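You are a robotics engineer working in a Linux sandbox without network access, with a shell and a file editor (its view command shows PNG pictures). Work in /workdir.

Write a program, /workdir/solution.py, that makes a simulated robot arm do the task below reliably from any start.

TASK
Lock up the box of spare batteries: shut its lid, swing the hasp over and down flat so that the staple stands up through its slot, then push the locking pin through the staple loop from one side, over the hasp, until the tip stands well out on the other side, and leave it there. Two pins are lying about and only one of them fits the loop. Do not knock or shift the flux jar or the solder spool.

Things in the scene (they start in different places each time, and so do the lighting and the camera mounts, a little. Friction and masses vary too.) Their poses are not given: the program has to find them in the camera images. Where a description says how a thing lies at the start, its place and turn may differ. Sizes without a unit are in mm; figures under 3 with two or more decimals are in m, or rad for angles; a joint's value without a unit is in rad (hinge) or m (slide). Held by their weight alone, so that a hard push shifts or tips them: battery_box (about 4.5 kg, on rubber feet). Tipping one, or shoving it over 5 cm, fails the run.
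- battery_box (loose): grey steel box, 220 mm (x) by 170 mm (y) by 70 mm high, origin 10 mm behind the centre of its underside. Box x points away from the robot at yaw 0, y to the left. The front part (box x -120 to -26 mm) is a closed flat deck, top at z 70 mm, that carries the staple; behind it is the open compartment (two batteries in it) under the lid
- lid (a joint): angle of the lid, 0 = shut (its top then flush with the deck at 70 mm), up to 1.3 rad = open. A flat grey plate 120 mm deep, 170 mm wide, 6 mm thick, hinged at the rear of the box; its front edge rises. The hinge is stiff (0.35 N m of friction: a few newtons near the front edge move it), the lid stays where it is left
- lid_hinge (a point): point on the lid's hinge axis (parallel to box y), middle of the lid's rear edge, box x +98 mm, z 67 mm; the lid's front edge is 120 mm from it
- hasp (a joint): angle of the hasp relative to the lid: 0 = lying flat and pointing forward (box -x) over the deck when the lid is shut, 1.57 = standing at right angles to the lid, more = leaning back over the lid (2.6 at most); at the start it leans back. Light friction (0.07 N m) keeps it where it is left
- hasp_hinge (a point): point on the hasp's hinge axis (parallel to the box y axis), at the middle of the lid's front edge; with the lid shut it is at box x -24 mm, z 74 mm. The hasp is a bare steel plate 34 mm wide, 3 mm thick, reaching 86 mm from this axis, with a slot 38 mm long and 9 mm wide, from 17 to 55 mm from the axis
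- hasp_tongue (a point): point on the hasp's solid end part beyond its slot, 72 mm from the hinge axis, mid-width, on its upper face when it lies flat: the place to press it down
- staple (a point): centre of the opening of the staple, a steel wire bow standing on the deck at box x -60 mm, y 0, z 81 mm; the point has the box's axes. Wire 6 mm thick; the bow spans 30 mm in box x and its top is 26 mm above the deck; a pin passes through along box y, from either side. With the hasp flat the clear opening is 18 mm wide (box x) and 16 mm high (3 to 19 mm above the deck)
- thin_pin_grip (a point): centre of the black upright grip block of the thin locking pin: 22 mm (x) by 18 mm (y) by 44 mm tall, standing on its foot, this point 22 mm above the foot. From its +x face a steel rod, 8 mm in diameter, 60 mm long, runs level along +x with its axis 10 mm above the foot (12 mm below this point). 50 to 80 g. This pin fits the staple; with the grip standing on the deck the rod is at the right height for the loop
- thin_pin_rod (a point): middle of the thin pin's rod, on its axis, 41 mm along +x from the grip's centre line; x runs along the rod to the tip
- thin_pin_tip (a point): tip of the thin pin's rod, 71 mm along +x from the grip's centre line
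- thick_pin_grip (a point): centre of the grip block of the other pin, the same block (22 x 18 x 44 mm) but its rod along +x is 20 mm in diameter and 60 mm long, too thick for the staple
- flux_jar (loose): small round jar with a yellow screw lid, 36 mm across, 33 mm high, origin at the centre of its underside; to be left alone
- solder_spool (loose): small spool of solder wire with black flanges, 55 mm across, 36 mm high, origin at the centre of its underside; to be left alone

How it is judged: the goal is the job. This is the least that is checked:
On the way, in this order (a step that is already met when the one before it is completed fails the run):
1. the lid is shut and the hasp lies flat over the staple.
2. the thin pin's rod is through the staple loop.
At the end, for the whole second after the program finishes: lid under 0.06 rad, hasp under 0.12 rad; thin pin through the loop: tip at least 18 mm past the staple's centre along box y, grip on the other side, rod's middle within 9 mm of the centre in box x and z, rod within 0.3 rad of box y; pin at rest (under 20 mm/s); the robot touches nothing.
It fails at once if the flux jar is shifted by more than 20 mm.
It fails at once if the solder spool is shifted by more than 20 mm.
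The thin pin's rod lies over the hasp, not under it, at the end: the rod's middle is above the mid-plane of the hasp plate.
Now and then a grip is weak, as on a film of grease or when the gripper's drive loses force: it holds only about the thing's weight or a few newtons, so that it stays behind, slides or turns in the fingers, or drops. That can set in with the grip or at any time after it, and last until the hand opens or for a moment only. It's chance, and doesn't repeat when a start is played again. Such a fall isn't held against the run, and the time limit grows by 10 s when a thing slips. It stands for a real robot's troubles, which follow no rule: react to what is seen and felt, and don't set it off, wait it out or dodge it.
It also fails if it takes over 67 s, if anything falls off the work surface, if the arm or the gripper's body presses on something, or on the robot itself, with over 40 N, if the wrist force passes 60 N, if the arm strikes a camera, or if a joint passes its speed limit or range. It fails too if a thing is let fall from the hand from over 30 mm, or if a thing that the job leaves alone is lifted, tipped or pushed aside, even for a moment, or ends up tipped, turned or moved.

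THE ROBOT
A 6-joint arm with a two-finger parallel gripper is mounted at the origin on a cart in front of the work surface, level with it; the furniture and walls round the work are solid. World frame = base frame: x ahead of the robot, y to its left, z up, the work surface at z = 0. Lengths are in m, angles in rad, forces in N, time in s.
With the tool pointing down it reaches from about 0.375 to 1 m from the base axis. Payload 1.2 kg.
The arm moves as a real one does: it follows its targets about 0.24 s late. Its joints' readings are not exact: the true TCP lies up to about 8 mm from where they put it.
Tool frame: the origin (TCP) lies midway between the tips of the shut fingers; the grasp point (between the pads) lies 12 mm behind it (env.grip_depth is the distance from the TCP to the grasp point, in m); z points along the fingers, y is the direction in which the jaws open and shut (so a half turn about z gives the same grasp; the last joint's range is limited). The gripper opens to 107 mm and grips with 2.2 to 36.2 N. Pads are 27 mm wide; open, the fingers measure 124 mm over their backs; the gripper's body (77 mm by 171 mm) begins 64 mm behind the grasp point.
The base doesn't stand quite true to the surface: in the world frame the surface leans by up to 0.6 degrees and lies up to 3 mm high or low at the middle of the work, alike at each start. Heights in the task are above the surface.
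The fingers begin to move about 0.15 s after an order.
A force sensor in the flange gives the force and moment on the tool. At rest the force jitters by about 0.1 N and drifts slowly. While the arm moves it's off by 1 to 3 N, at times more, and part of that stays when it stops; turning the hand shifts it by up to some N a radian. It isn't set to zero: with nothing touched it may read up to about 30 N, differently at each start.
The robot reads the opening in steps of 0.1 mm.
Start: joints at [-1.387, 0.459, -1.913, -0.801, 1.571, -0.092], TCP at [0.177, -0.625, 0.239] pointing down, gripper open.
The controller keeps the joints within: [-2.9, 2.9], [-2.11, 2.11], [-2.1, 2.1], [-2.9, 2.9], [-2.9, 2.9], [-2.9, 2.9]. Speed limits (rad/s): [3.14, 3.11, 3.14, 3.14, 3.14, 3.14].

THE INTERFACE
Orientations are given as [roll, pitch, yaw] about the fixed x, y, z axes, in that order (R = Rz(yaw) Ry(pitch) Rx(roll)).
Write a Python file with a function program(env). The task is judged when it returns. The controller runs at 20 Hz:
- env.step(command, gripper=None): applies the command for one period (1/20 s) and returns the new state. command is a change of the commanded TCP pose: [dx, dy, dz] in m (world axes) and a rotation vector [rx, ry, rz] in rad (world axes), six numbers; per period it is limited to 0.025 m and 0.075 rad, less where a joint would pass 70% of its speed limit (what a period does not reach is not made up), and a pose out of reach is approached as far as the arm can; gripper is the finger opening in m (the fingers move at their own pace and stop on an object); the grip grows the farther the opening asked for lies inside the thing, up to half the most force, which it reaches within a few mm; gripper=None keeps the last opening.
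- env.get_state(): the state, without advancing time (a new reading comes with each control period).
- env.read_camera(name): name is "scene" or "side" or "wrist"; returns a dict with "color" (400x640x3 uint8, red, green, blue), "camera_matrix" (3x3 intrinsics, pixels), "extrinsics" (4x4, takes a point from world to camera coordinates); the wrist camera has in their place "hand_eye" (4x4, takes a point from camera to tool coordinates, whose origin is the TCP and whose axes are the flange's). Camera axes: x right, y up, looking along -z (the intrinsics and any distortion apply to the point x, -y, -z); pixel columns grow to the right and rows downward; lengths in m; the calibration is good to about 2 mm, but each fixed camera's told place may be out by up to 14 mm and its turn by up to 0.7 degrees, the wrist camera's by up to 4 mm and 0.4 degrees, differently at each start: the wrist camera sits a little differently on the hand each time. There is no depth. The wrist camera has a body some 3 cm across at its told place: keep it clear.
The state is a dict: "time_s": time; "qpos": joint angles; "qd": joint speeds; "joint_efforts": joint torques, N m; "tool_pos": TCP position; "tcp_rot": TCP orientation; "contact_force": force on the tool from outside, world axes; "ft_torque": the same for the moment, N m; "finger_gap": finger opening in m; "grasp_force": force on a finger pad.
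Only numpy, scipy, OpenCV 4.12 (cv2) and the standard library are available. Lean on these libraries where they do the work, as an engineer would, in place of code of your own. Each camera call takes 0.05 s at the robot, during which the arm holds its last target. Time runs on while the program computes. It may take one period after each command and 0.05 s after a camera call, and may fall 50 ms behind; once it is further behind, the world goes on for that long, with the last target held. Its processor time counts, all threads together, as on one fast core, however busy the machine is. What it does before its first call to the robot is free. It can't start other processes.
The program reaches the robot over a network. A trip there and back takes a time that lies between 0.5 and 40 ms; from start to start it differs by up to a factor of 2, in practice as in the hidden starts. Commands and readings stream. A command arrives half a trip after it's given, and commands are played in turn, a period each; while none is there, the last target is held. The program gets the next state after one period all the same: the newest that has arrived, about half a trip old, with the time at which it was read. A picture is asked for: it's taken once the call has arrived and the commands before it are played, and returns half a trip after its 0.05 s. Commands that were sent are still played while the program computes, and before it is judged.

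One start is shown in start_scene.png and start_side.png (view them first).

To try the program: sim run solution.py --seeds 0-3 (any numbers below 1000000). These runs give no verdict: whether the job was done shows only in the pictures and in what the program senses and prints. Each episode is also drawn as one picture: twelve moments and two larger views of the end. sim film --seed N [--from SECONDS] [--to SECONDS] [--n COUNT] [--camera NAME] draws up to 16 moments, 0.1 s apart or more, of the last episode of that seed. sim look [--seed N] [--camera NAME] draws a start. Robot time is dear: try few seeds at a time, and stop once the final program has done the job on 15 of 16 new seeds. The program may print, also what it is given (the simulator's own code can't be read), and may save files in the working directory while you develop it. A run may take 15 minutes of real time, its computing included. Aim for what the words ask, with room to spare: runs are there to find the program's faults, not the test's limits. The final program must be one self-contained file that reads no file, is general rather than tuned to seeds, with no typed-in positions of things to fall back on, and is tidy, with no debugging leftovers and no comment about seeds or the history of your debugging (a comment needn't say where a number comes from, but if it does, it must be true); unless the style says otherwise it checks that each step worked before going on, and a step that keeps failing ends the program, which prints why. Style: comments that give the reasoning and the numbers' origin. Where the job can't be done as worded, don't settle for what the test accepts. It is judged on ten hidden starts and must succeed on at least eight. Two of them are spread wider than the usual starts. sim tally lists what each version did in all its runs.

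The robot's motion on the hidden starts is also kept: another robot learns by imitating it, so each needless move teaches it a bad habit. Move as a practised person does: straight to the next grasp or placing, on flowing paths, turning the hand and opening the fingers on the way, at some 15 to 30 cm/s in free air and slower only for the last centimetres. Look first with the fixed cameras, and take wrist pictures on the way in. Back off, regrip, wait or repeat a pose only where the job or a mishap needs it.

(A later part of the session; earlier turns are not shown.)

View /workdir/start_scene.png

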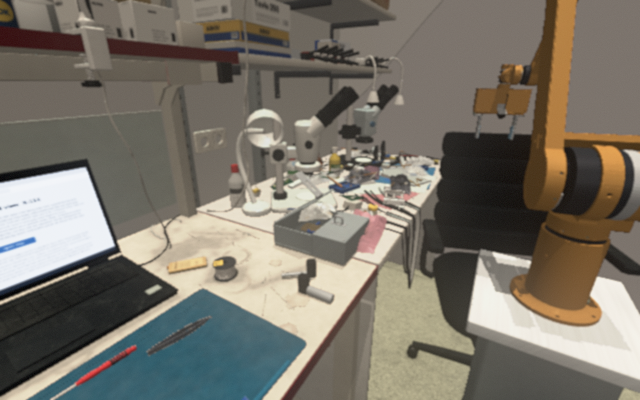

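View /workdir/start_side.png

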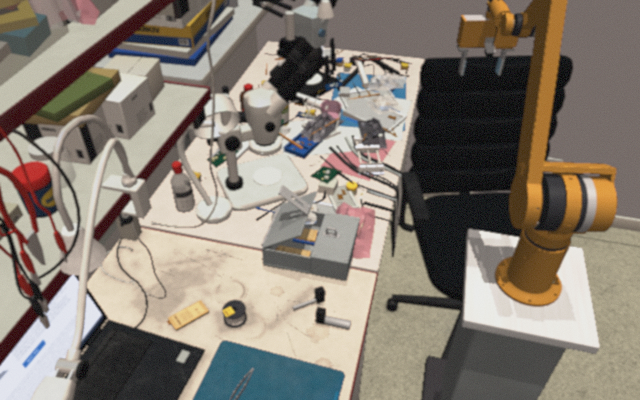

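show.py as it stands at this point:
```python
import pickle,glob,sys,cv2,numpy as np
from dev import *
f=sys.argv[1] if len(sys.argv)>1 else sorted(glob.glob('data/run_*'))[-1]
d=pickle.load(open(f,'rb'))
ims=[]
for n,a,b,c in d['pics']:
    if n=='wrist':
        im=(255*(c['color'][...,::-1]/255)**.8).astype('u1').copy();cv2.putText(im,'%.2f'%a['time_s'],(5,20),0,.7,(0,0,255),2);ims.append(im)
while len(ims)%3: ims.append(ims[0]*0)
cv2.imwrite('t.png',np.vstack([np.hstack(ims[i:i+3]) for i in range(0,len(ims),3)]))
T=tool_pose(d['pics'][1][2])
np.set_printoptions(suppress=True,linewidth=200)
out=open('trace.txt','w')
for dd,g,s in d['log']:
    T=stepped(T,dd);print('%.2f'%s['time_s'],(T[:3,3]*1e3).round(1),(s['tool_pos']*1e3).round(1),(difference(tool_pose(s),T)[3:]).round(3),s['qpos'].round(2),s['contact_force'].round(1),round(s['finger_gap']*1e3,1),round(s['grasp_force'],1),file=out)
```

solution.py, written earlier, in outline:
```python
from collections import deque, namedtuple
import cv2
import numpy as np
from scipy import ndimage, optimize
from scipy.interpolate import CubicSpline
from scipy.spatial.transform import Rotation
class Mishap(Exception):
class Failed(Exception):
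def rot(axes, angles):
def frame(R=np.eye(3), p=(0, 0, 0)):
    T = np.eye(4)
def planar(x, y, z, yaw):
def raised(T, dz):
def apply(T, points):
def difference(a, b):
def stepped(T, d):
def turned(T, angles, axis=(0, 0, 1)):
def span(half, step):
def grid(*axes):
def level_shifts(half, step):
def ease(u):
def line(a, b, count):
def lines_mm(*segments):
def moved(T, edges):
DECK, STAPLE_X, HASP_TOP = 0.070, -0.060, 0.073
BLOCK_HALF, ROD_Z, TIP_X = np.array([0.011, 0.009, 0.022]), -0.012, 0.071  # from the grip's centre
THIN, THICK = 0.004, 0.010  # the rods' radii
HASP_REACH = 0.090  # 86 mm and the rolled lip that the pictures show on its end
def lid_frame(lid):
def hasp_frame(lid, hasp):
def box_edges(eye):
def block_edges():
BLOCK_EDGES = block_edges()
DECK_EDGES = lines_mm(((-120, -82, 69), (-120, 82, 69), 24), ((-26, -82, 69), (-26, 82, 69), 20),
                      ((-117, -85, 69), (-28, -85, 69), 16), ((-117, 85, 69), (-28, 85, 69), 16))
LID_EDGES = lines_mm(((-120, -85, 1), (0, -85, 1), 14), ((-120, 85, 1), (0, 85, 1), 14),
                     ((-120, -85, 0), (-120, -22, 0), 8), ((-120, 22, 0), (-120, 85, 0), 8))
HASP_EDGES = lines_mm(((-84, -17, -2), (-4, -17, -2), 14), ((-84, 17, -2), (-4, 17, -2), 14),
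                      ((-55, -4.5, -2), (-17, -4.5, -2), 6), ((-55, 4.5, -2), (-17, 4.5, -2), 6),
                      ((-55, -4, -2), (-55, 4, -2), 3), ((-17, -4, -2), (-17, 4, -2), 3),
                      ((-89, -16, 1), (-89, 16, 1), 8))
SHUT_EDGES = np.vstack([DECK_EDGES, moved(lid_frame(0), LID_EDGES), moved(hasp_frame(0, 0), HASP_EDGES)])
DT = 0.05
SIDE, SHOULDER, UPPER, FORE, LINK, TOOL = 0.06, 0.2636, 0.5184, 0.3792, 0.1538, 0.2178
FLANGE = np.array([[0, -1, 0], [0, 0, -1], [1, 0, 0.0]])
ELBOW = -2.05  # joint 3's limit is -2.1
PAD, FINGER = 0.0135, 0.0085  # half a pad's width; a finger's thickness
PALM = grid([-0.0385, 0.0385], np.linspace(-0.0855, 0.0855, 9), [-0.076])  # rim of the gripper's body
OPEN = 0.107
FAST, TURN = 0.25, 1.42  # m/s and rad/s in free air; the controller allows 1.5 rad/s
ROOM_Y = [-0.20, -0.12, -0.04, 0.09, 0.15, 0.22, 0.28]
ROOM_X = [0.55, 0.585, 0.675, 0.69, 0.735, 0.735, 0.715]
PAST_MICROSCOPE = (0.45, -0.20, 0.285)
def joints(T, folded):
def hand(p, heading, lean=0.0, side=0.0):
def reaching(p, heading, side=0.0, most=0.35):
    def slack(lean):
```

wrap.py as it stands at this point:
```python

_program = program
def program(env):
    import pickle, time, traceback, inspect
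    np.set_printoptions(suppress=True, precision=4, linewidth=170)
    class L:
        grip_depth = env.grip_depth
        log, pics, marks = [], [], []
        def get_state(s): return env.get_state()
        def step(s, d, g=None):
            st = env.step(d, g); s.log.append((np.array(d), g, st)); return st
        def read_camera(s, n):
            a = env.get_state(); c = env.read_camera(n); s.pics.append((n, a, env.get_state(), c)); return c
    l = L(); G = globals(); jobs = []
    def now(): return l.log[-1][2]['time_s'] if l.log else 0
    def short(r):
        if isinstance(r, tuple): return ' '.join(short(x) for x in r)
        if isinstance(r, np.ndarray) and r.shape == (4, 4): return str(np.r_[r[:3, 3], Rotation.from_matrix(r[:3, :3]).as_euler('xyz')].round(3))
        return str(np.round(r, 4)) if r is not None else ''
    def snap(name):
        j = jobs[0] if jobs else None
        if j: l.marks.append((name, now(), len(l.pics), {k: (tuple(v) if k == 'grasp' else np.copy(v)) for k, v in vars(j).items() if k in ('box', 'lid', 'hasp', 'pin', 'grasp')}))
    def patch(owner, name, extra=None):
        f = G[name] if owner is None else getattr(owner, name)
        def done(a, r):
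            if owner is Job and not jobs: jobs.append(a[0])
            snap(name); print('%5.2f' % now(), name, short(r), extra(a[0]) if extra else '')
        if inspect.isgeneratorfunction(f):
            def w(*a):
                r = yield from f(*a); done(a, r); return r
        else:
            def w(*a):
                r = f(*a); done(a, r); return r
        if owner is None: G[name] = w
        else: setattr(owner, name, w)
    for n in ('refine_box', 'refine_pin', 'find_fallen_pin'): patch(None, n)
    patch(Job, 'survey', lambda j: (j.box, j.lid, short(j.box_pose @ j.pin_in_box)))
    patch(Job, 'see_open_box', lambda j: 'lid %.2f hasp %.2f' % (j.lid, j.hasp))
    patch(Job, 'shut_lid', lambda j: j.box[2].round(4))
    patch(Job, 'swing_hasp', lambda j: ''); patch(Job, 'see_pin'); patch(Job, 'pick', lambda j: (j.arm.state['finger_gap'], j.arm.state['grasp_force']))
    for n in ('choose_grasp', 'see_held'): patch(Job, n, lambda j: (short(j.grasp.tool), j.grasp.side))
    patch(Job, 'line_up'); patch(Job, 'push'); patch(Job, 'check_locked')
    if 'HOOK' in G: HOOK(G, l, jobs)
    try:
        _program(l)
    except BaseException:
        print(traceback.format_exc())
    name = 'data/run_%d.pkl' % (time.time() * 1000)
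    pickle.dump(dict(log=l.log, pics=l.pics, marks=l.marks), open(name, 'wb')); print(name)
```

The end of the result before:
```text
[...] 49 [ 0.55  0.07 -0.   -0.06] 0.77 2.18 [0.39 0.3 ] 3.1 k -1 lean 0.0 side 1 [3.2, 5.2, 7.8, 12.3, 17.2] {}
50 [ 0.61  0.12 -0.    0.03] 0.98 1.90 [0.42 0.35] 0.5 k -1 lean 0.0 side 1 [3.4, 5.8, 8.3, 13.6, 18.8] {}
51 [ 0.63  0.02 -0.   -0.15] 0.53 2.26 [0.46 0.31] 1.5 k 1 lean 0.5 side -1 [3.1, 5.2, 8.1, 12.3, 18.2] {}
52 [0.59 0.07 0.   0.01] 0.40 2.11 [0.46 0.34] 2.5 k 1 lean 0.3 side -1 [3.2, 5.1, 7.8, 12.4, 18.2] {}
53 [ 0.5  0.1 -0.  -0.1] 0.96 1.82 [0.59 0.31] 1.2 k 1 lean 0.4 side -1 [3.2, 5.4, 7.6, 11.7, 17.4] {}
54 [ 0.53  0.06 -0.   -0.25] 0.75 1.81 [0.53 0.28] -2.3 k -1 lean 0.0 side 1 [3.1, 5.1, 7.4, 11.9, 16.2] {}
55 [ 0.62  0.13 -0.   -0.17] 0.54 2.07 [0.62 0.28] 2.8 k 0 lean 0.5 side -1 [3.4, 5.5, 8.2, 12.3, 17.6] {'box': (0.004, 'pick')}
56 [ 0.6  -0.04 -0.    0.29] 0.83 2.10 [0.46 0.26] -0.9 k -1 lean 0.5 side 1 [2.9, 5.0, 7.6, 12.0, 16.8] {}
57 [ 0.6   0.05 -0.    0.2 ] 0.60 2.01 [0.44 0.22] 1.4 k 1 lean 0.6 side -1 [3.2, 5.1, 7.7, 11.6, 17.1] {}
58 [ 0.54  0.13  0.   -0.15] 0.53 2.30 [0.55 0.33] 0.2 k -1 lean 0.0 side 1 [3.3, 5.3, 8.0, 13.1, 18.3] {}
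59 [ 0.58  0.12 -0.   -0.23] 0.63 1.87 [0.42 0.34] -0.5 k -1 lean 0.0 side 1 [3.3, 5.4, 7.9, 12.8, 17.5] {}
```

```bash
cd /workdir; sim run dev.py --seeds 1-4
```

```text
seed 1: ran (36.11 s, 0.52 s of it while the program computed)
  peaks (forces smoothed over 0.04 s; joint_speed as a share of its limit): {'wrist_N': 16.92, 'joint_speed': 0.5}
  printed:
     0.00 survey  (array([0.5333, 0.1285, 0.    , 0.17  ]), np.float64(0.58), '[ 0.546  0.313  0.022  0.     0.    -2.88 ]')
     3.77 refine_box [0.5422 0.129  0.005  0.177 ] 0.7624 
     3.82 see_open_box  lid 0.58 hasp 1.95
     5.97 shut_lid  0.0038
     6.27 choose_grasp  ('[-0.     0.001  0.003  3.142  0.1   -1.571]', 1)
     8.52 swing_hasp  
    11.93 refine_pin [ 0.552  0.31   0.024  0.     0.    -2.843] 1.7032 
    11.93 see_pin  
    13.13 pick  (0.022052, 18.0196613073349)
    13.74 see_held  ('[-0.003  0.002  0.003  3.142  0.1   -1.571]', 1)
    15.10 refine_box [0.5432 0.1235 0.0038 0.151 ] 0.5344 
    15.20 see_held  ('[-0.002  0.002  0.003  3.142  0.1   -1.571]', 1)
    16.47 refine_box [0.5442 0.123  0.0038 0.155 ] 0.4501 
    16.52 see_held  ('[-0.002  0.003  0.001  3.142  0.1   -1.571]', 1)
    16.52 line_up  
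    placing the pin: the hand ran into something
    22.67 find_fallen_pin  
    24.08 find_fallen_pin  
    25.35 find_fallen_pin  
    27.17 find_fallen_pin [ 0.554  0.312  0.026  0.     0.    -2.84 ] 
    27.17 choose_grasp  ('[-0.     0.001  0.003  3.142  0.1   -1.571]', 1)
    28.67 refine_pin [ 0.551  0.31   0.024  0.     0.    -2.84 ] 1.7192 
    28.67 see_pin  
    29.87 pick  (0.022052, 18.019465506076813)
    30.48 see_held  ('[-0.002  0.001  0.003  3.142  0.1   -1.571]', 1)
    31.83 refine_box [0.5438 0.1235 0.0028 0.161 ] 0.5253 
    31.93 see_held  ('[-0.003  0.001  0.003  3.142  0.1   -1.571]', 1)
    33.05 refine_box [0.5438 0.1235 0.0038 0.161 ] 0.4593 
    33.10 see_held  ('[-0.002  0.001  0.002  3.142  0.1   -1.571]', 1)
    33.10 line_up  
    Traceback (most recent call last):
      File "/workdir/dev.py", line 1094, in program
        _program(l)
        ~~~~~~~~^^^
      File "/workdir/dev.py", line 1047, in program
        job.lock()
        ~~~~~~~~^^
      File "/workdir/dev.py", line 819, in lock
        self.insert()
        ~~~~~~~~~~~^^
      File "/workdir/dev.py", line 971, in insert
        if self.push():
           ~~~~~~~~~^^
      File "/workdir/dev.py", line 1082, in w
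        r = f(*a); done(a, r); return r
                   ~~~~^^^^^^
      File "/workdir/dev.py", line 1076, in done
        snap(name); print('%5.2f' % now(), name, short(r), extra(a[0]) if extra else '')
                                                 ~~~~~^^^
      File "/workdir/dev.py", line 1068, in short
        return str(np.round(r, 4)) if r is not None else ''
                   ~~~~~~~~^^^^^^
    numpy._core._exceptions._UFuncOutputCastingError: Cannot cast ufunc 'multiply' output from dtype('float64') to dtype('bool') with casting rule 'same_kind'
    
    data/run_1799219598507.pkl
seed 2: ran (30.22 s, 0.51 s of it while the program computed)
  peaks (forces smoothed over 0.04 s; joint_speed as a share of its limit): {'wrist_N': 18.5, 'joint_speed': 0.54}
  printed:
     0.00 survey  (array([ 0.5272,  0.0033,  0.    , -0.175 ]), np.float64(0.64), '[ 0.532  0.226  0.022  0.     0.    -2.88 ]')
     3.43 refine_box [ 0.5337 -0.0292  0.004  -0.172 ] 0.8106 
     3.48 see_open_box  lid 0.66 hasp 2.10
     5.63 shut_lid  0.0022
     5.93 choose_grasp  ('[-0.    -0.     0.003  3.142  0.    -1.571]', 1)
     8.28 swing_hasp  
    11.87 refine_pin [ 0.541  0.202  0.022  0.     0.    -2.867] 1.6826 
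    11.87 see_pin  
    13.07 pick  (0.021903, 18.096738159656525)
    13.68 see_held  ('[ 0.001  0.001  0.003  3.142  0.    -1.571]', 1)
    14.90 refine_box [ 0.5367 -0.0242  0.0012 -0.168 ] 0.4337 
    15.00 see_held  ('[ 0.001  0.001  0.003  3.142  0.    -1.571]', 1)
    16.17 refine_box [ 0.5367 -0.0262 -0.0008 -0.181 ] 0.43 
    16.22 see_held  ('[ 0.002  0.001  0.002  3.142  0.    -1.571]', 1)
    16.22 line_up  
    placing the pin: the hand ran into something
    22.37 find_fallen_pin [ 0.542  0.204  0.023  0.     0.    -2.86 ] 
    22.37 choose_grasp  ('[-0.    -0.     0.003  3.142  0.    -1.571]', 1)
    22.76 refine_pin [ 0.543  0.204  0.022  0.     0.    -2.87 ] 1.6717 
    22.76 see_pin  
    24.21 pick  (0.021903, 18.094469010829926)
    24.82 see_held  ('[ 0.002 -0.     0.003  3.142  0.    -1.571]', 1)
    25.99 refine_box [ 0.5352 -0.0257 -0.0008 -0.177 ] 0.4681 
    26.09 see_held  ('[ 0.001  0.     0.003  3.142  0.    -1.571]', 1)
    27.16 refine_box [ 0.5368 -0.0262  0.0002 -0.187 ] 0.4406 
    27.21 see_held  ('[ 0.001 -0.     0.004  3.142  0.    -1.571]', 1)
    27.21 line_up  
    Traceback (most recent call last):
      File "/workdir/dev.py", line 1094, in program
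        _program(l)
        ~~~~~~~~^^^
      File "/workdir/dev.py", line 1047, in program
        job.lock()
        ~~~~~~~~^^
      File "/workdir/dev.py", line 819, in lock
        self.insert()
        ~~~~~~~~~~~^^
      File "/workdir/dev.py", line 971, in insert
        if self.push():
           ~~~~~~~~~^^
      File "/workdir/dev.py", line 1082, in w
        r = f(*a); done(a, r); return r
                   ~~~~^^^^^^
      File "/workdir/dev.py", line 1076, in done
        snap(name); print('%5.2f' % now(), name, short(r), extra(a[0]) if extra else '')
                                                 ~~~~~^^^
      File "/workdir/dev.py", line 1068, in short
        return str(np.round(r, 4)) if r is not None else ''
                   ~~~~~~~~^^^^^^
    numpy._core._exceptions._UFuncOutputCastingError: Cannot cast ufunc 'multiply' output from dtype('float64') to dtype('bool') with casting rule 'same_kind'
    
    data/run_1799219595759.pkl
seed 3: ran (20.17 s, 0.37 s of it while the program computed)
  peaks (forces smoothed over 0.04 s; joint_speed as a share of its limit): {'wrist_N': 19.49, 'joint_speed': 0.42}
  printed:
     0.00 survey  (array([0.5655, 0.04  , 0.    , 0.04  ]), np.float64(0.49), '[ 0.598  0.298  0.022  0.     0.    -2.793]')
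     3.50 refine_box [0.57   0.0395 0.005  0.033 ] 0.7545 
     3.55 see_open_box  lid 0.49 hasp 1.95
     5.70 shut_lid  0.0035
     6.00 choose_grasp  ('[-0.004 -0.     0.004  3.142  0.5    0.   ]', -1)
     8.30 swing_hasp  
    11.72 refine_pin [ 0.605  0.299  0.025  0.     0.    -2.84 ] 1.4007 
    11.72 see_pin  
    12.97 pick  (0.01788, 18.01785171031952)
    13.58 see_held  ('[-0.006 -0.     0.005  3.142  0.5    0.   ]', -1)
    15.70 refine_box [0.569  0.04   0.0015 0.02  ] 0.3639 
    15.80 see_held  ('[-0.006 -0.     0.005  3.142  0.5    0.   ]', -1)
    17.22 refine_box [0.5685 0.04   0.0015 0.024 ] 0.3077 
    17.27 see_held  ('[-0.009  0.001  0.002  3.142  0.5    0.   ]', -1)
    17.27 line_up  
    Traceback (most recent call last):
      File "/workdir/dev.py", line 1094, in program
        _program(l)
        ~~~~~~~~^^^
      File "/workdir/dev.py", line 1047, in program
        job.lock()
        ~~~~~~~~^^
      File "/workdir/dev.py", line 819, in lock
        self.insert()
        ~~~~~~~~~~~^^
      File "/workdir/dev.py", line 971, in insert
        if self.push():
           ~~~~~~~~~^^
      File "/workdir/dev.py", line 1082, in w
        r = f(*a); done(a, r); return r
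                   ~~~~^^^^^^
      File "/workdir/dev.py", line 1076, in done
        snap(name); print('%5.2f' % now(), name, short(r), extra(a[0]) if extra else '')
                                                 ~~~~~^^^
      File "/workdir/dev.py", line 1068, in short
        return str(np.round(r, 4)) if r is not None else ''
                   ~~~~~~~~^^^^^^
    numpy._core._exceptions._UFuncOutputCastingError: Cannot cast ufunc 'multiply' output from dtype('float64') to dtype('bool') with casting rule 'same_kind'
    
    data/run_1799219561841.pkl
seed 4: ran (62.54 s, 1.33 s of it while the program computed)
  peaks (forces smoothed over 0.04 s; joint_speed as a share of its limit): {'wrist_N': 20.73, 'joint_speed': 0.46}
  printed:
     0.00 survey  (array([ 0.525 ,  0.0543,  0.    , -0.165 ]), np.float64(0.7), '[ 0.607  0.282  0.022  0.     0.    -2.094]')
     3.60 refine_box [ 0.533   0.0503  0.     -0.159 ] 0.6714 
     3.65 see_open_box  lid 0.70 hasp 1.95
     5.65 shut_lid  0.0031
     5.95 choose_grasp  ('[-0.     0.004  0.004  3.142  0.4   -1.571]', 1)
     8.20 swing_hasp  
    11.53 refine_pin [ 0.617  0.28   0.02   0.     0.    -2.145] 1.7361 
    11.53 see_pin  
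    12.78 pick  (0.021903, 18.076995313167572)
    13.39 see_held  ('[-0.     0.004  0.004  3.142  0.4   -1.571]', 1)
    14.60 refine_box [ 0.533   0.0518 -0.0019 -0.182 ] 0.5698 
    14.70 see_held  ('[-0.     0.004  0.004  3.142  0.4   -1.571]', 1)
    placing the pin: the hand ran into something
    22.02 find_fallen_pin  
    23.33 find_fallen_pin  
    24.64 find_fallen_pin [ 0.624  0.284  0.02   0.     0.    -2.16 ] 
    24.64 choose_grasp  ('[-0.     0.004  0.004  3.142  0.5   -1.571]', 1)
    26.57 refine_pin [ 0.618  0.281  0.02   0.     0.    -2.16 ] 1.7221 
    26.57 see_pin  
    27.77 pick  (0.021903, 18.069397509098053)
    28.38 see_held  ('[-0.001  0.004  0.004  3.142  0.5   -1.571]', 1)
    29.54 refine_box [ 0.5325  0.0548  0.0021 -0.166 ] 0.4823 
    29.64 see_held  ('[-0.001  0.004  0.004  3.142  0.5   -1.571]', 1)
    placing the pin: the hand ran into something
    36.96 find_fallen_pin  
    38.32 find_fallen_pin  
    39.58 find_fallen_pin [ 0.62   0.282  0.024  0.     0.    -2.16 ] 
    39.58 choose_grasp  ('[-0.     0.004  0.004  3.142  0.5   -1.571]', 1)
    41.51 refine_pin [ 0.617  0.282  0.022  0.     0.    -2.16 ] 1.7193 
    41.51 see_pin  
    42.71 pick  (0.021903, 18.05351972579956)
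    43.33 see_held  ('[ 0.001  0.005  0.005  3.142  0.5   -1.571]', 1)
    44.49 refine_box [ 0.5325  0.0553  0.0021 -0.163 ] 0.4837 
    44.59 see_held  ('[ 0.001  0.005  0.005  3.142  0.5   -1.571]', 1)
    45.80 refine_box [ 0.5315  0.0523  0.0001 -0.18  ] 0.4201 
    45.85 see_held  ('[ 0.001  0.008  0.002  3.142  0.5   -1.571]', 1)
    45.85 line_up  
    placing the pin: the hand ran into something
    52.10 find_fallen_pin  
    53.47 find_fallen_pin  
    54.73 find_fallen_pin [ 0.621  0.283  0.024  0.     0.    -2.16 ] 
    54.73 choose_grasp  ('[-0.     0.004  0.004  3.142  0.5   -1.571]', 1)
    56.64 refine_pin [ 0.62   0.282  0.019  0.     0.    -2.17 ] 1.7174 
    56.64 see_pin  
    57.89 pick  (0.021903, 18.0489519238472)
    58.51 see_held  ('[-0.     0.004  0.004  3.142  0.5   -1.571]', 1)
    59.72 refine_box [ 0.533   0.0518 -0.0019 -0.184 ] 0.516 
    59.82 see_held  ('[-0.001  0.004  0.004  3.142  0.5   -1.571]', 1)
    61.03 refine_box [ 0.532   0.0508 -0.0009 -0.188 ] 0.4135 
    61.08 see_held  ('[-0.     0.005  0.003  3.142  0.5   -1.571]', 1)
    61.08 line_up  
    placing the pin: the hand ran into something
    stopped: the pin would not go through the staple
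    data/run_1799219667591.pkl
seed 1 drawn, picture: /workdir/pics/film_23_1.png
seed 2 drawn, picture: /workdir/pics/film_23_2.png
seed 3 drawn, picture: /workdir/pics/film_23_3.png
seed 4 drawn, picture: /workdir/pics/film_23_4.png
4 run
```

```bash
cd /workdir; sed -i 's/return str(np.round(r, 4)) if r is not None/return str(np.round(np.asarray(r, float), 4)) if r is not None/' wrap.py
cat > show.py <<'E'
import pickle,glob,sys,cv2,numpy as np
from solution import *
np.set_printoptions(suppress=True,linewidth=200,precision=4)
def load(f): return pickle.load(open(f,'rb'))
def view(d,i):
    n,a,b,c=d['pics'][i]
    if n!='wrist': v=View(c)
    else:
        sh=.055/max(b['time_s']-a['time_s'],.05);v=View(c,stepped(tool_pose(b),sh*difference(tool_pose(b),tool_pose(a))),a['finger_gap'])
    v.color=c['color'];v.t=a['time_s'];return v
def dots(im,v,P,col,f):
    for p in v.project(P): cv2.circle(im,tuple(((p+.5)*f*16).astype(int)),14,col,-1,cv2.LINE_AA,4)
def pindots(im,v,T,f,col=(0,0,255)):
    P,_,_,sh=pin_outline(apply(np.linalg.inv(T),v.eye)[None,None],THIN);dots(im,v,apply(T,P[0][sh[0]]),col,f)
def base(v,f=1.5):
    im=cv2.resize((255*(v.color[...,::-1]/255)**.8).astype('u1'),None,fx=f,fy=f,interpolation=cv2.INTER_CUBIC);cv2.putText(im,'%.2f'%v.t,(5,20),0,.7,(0,0,255),2);return im
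def overlay(d,i,f=1.5):
    v=view(d,i);im=base(v,f);ms=[m for m in d['marks'] if m[2]==i+1]
    names=[m[0] for m in ms]
    for m in ms:
        if m[0]=='see_open_box':
            s=m[3];B=planar(*s['box']);dots(im,v,apply(B,np.r_[DECK_EDGES,moved(lid_frame(s['lid']),LID_EDGES),moved(hasp_frame(s['lid'],s['hasp']),HASP_EDGES)][:,:3]),(0,255,0),f)
        if m[0]=='see_held':
            pindots(im,v,v.tool@np.linalg.inv(m[3]['grasp'][0]),f)
        if m[0] in('see_held','swing_hasp','check_locked'): dots(im,v,apply(planar(*m[3]['box']),SHUT_EDGES[:,:3]),(0,255,0),f)
        if m[0] in('see_pin','check_locked'): pindots(im,v,m[3]['pin'],f)
    return im
def mont(ims,n,name='t.png'):
    ims=list(ims)
    while len(ims)%n: ims.append(ims[0]*0)
    cv2.imwrite(name,np.vstack([np.hstack(ims[i:i+n]) for i in range(0,len(ims),n)]))
def trace(d,t0,t1,k=1):
    T=tool_pose(d['pics'][1][2])
    for i,(dd,g,s) in enumerate(d['log']):
        T=stepped(T,dd)
        if t0<s['time_s']<t1 and i%k==0: print('%.2f'%s['time_s'],(T[:3,3]*1e3).round(1),(s['tool_pos']*1e3).round(1),s['contact_force'].round(1),round(s['finger_gap']*1e3,1),round(s['grasp_force'],1))
E
python3 - <<'E'
from show import *
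D=[load('data/run_%s.pkl'%n) for n in('1799219598507','1799219595759','1799219561841','1799219667591')]
trace(D[0],15.6,17.3);print();trace(D[3],14.7,16.2)
mont([overlay(d,i) for d in D for i in (6,7)],2)
E
```

View /workdir/t.png

```text
15.65 [473.2 200.8 103.3] [471.4 204.5 109.3] [ -8.5 -11.3  -7.6] 22.1 18.0
15.70 [473.2 200.8 102.6] [471.9 203.4 107.9] [ -8.7 -11.7  -7.4] 22.1 18.0
15.75 [473.2 200.8 101.8] [472.3 202.6 106.7] [ -8.9 -10.5  -7.5] 22.1 18.0
15.80 [473.2 200.8 101.1] [472.6 201.9 105.5] [ -8.3 -11.   -7.7] 22.1 18.0
15.85 [473.2 200.8 100.3] [472.8 201.5 104.5] [ -8.6 -10.8  -7. ] 22.1 18.0
15.90 [473.2 200.8  99.6] [472.9 201.2 103.6] [ -8.7 -11.   -7.6] 22.1 18.0
15.95 [473.2 200.8  98.8] [473.1 201.  102.8] [ -8.8 -11.2  -7.1] 22.1 18.0
16.00 [473.2 200.8  98.1] [473.1 200.9 102. ] [ -8.8 -11.6  -7. ] 22.1 18.0
16.05 [473.2 200.8  97.3] [473.2 200.8 101.2] [ -8.9 -11.2  -6.9] 22.1 18.0
16.10 [473.2 200.8  96.6] [473.2 200.7 100.5] [ -8.6 -11.7  -6.5] 22.1 18.0
16.15 [473.2 200.8  95.8] [473.2 200.7  99.7] [ -8.2 -11.4  -7. ] 22.1 18.0
16.20 [473.2 200.8  95.1] [473.2 200.7  98.9] [ -9.1 -11.3  -6.8] 22.1 18.0
16.25 [473.2 200.8  94.3] [473.2 200.7  98.2] [ -8.7 -11.2  -6.9] 22.1 18.0
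16.30 [473.2 200.8  93.6] [473.2 200.6  97.4] [ -8.6 -10.7  -7. ] 22.1 18.0
16.35 [473.2 200.8  92.8] [473.1 200.6  97. ] [ -8.6 -10.1   2.7] 22.1 18.0
16.47 [473.1 200.6  98.5] [473.  200.7  96.8] [-8.2 -9.3  8.6] 21.9 18.1
16.52 [473.1 200.6  98.5] [472.9 200.7  96.8] [-8.4 -9.3  8.7] 21.9 18.1
16.57 [473.2 200.3  98.5] [473.  200.7  96.8] [-8.5 -9.6  6.7] 21.9 18.1
16.62 [473.4 199.8  98.4] [473.  200.7  96.9] [-8.1 -9.5  2.4] 21.9 18.1
16.67 [473.7 198.9  98.4] [473.1 200.7  97. ] [-8.4 -9.7 -1.5] 21.9 18.1
16.72 [474.  197.8  98.3] [473.1 200.4  97.1] [ -8.7 -10.1  -3.7] 21.9 18.0
16.77 [474.4 196.4  98.2] [473.3 200.   97.1] [ -8.8 -11.   -5.5] 21.9 18.0
16.82 [474.8 195.   98.1] [473.5 199.4  97.2] [ -9.  -11.1  -6.6] 21.9 18.0
16.87 [475.1 193.6  98.1] [473.7 198.5  97.3] [ -8.1 -10.8  -7.3] 21.9 18.0
16.92 [473.7 198.5  98.8] [473.9 197.4  97.4] [ -8.2 -11.1  -7.1] 21.9 18.0
16.97 [473.7 198.5 101.8] [474.2 196.4  97.6] [ -8.5 -11.7  -6.9] 21.9 18.0
17.02 [473.7 198.5 106.3] [474.3 196.1  97.9] [ -8.4 -11.4  -7.4] 21.9 18.0
17.07 [473.7 198.5 112.3] [474.  196.1  98.7] [ -8.7 -11.2  -7.8] 21.9 18.0
17.12 [473.7 198.5 119.8] [473.7 196.3 100.2] [ -8.3 -11.1  -7.9] 21.9 18.0
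17.17 [474.3 199.3 126.2] [473.5 196.7 102.9] [ -8.2 -10.7  -7.5] 21.9 18.0
17.22 [475.6 201.2 131.1] [473.6 197.1 106.8] [ -8.4 -11.   -8.2] 21.9 18.0
17.27 [477.7 204.2 134.5] [473.8 197.6 111.8] [ -8.4 -12.1  -7.9] 21.9 18.0

14.75 [491.4 147.5 112.3] [494.2 149.5 118.4] [-13.5   6.2  -6.3] 21.9 7.5
14.80 [491.6 147.4 111.3] [493.4 148.9 117.1] [-13.4   5.9  -5.7] 21.9 7.5
14.85 [491.7 147.2 109.8] [492.8 148.5 115.9] [-13.9   6.1  -5.8] 21.9 7.5
14.90 [492.  147.  107.9] [492.5 148.2 114.7] [-13.5   6.7  -6.3] 21.9 7.5
14.95 [492.3 146.7 105.4] [492.3 147.9 113.5] [-13.6   6.2  -6.2] 21.9 7.5
15.00 [492.5 146.5 103.2] [492.2 147.7 112.1] [-13.8   6.1  -6.1] 21.9 7.5
15.05 [492.7 146.3 101.3] [492.2 147.5 110.5] [-13.5   5.6  -6.1] 21.9 7.5
15.10 [492.8 146.1  99.8] [492.3 147.2 108.7] [-13.7   6.2  -6.1] 21.9 7.5
15.15 [492.9 146.1  98.6] [492.4 146.9 106.7] [-13.7   6.3  -6.4] 21.9 7.5
15.20 [492.9 146.1  97.8] [492.5 146.6 104.8] [-13.5   6.3  -5.9] 21.9 7.5
15.25 [492.9 146.1  97. ] [492.6 146.4 103. ] [-13.4   6.6  -6.5] 21.9 7.5
15.30 [492.9 146.1  96.3] [492.6 146.2 101.4] [-13.3   7.2  -6.8] 21.9 7.5
15.35 [492.9 146.1  95.5] [492.7 146.1 100.2] [-13.6   6.   -6. ] 21.9 7.5
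15.40 [492.9 146.1  94.8] [492.8 146.   99.1] [-14.    6.3  -5.7] 21.9 7.5
15.45 [492.9 146.1  94. ] [492.8 145.9  98.2] [-13.9   7.1  -5. ] 21.9 7.5
15.50 [492.9 146.1  93.3] [492.9 145.9  97.3] [-13.9   6.8  -6. ] 21.9 7.5
15.55 [492.9 146.1  92.5] [492.9 145.8  96.5] [-13.6   6.3  -5.8] 21.9 7.5
15.60 [492.9 146.1  91.8] [493.  145.8  95.7] [-13.8   6.8  -5.4] 21.9 7.5
15.65 [492.9 146.1  91. ] [493.  145.8  95. ] [-13.5   6.7  -5.6] 21.9 7.5
15.70 [492.9 146.1  90.3] [493.  145.8  94.2] [-14.    6.7  -5.7] 21.9 7.5
15.75 [492.9 146.1  89.5] [493.  145.8  93.4] [-14.1   7.4  -4.3] 21.9 7.5
15.80 [492.9 146.1  88.8] [493.  145.8  92.7] [-14.    7.1  -4.2] 21.9 7.5
15.85 [492.9 146.1  88. ] [493.  145.8  92. ] [-14.    6.6  -4. ] 21.9 7.5
15.90 [492.9 146.1  87.3] [493.  145.8  91.5] [-13.5   8.5   9.8] 21.9 18.1
16.02 [493.  145.8  93. ] [493.1 145.8  91.4] [-15.1   9.1  15.5] 21.9 18.1
16.07 [493.  145.8  96. ] [493.1 145.8  91.4] [-15.3   9.5  16.4] 21.9 18.1
16.12 [493.  145.8 100.5] [493.1 145.8  91.5] [-14.9   8.6   9.5] 21.9 18.1
16.17 [493.  145.8 106.5] [493.1 145.8  91.7] [-14.4   6.7  -4.7] 21.9 18.1
```

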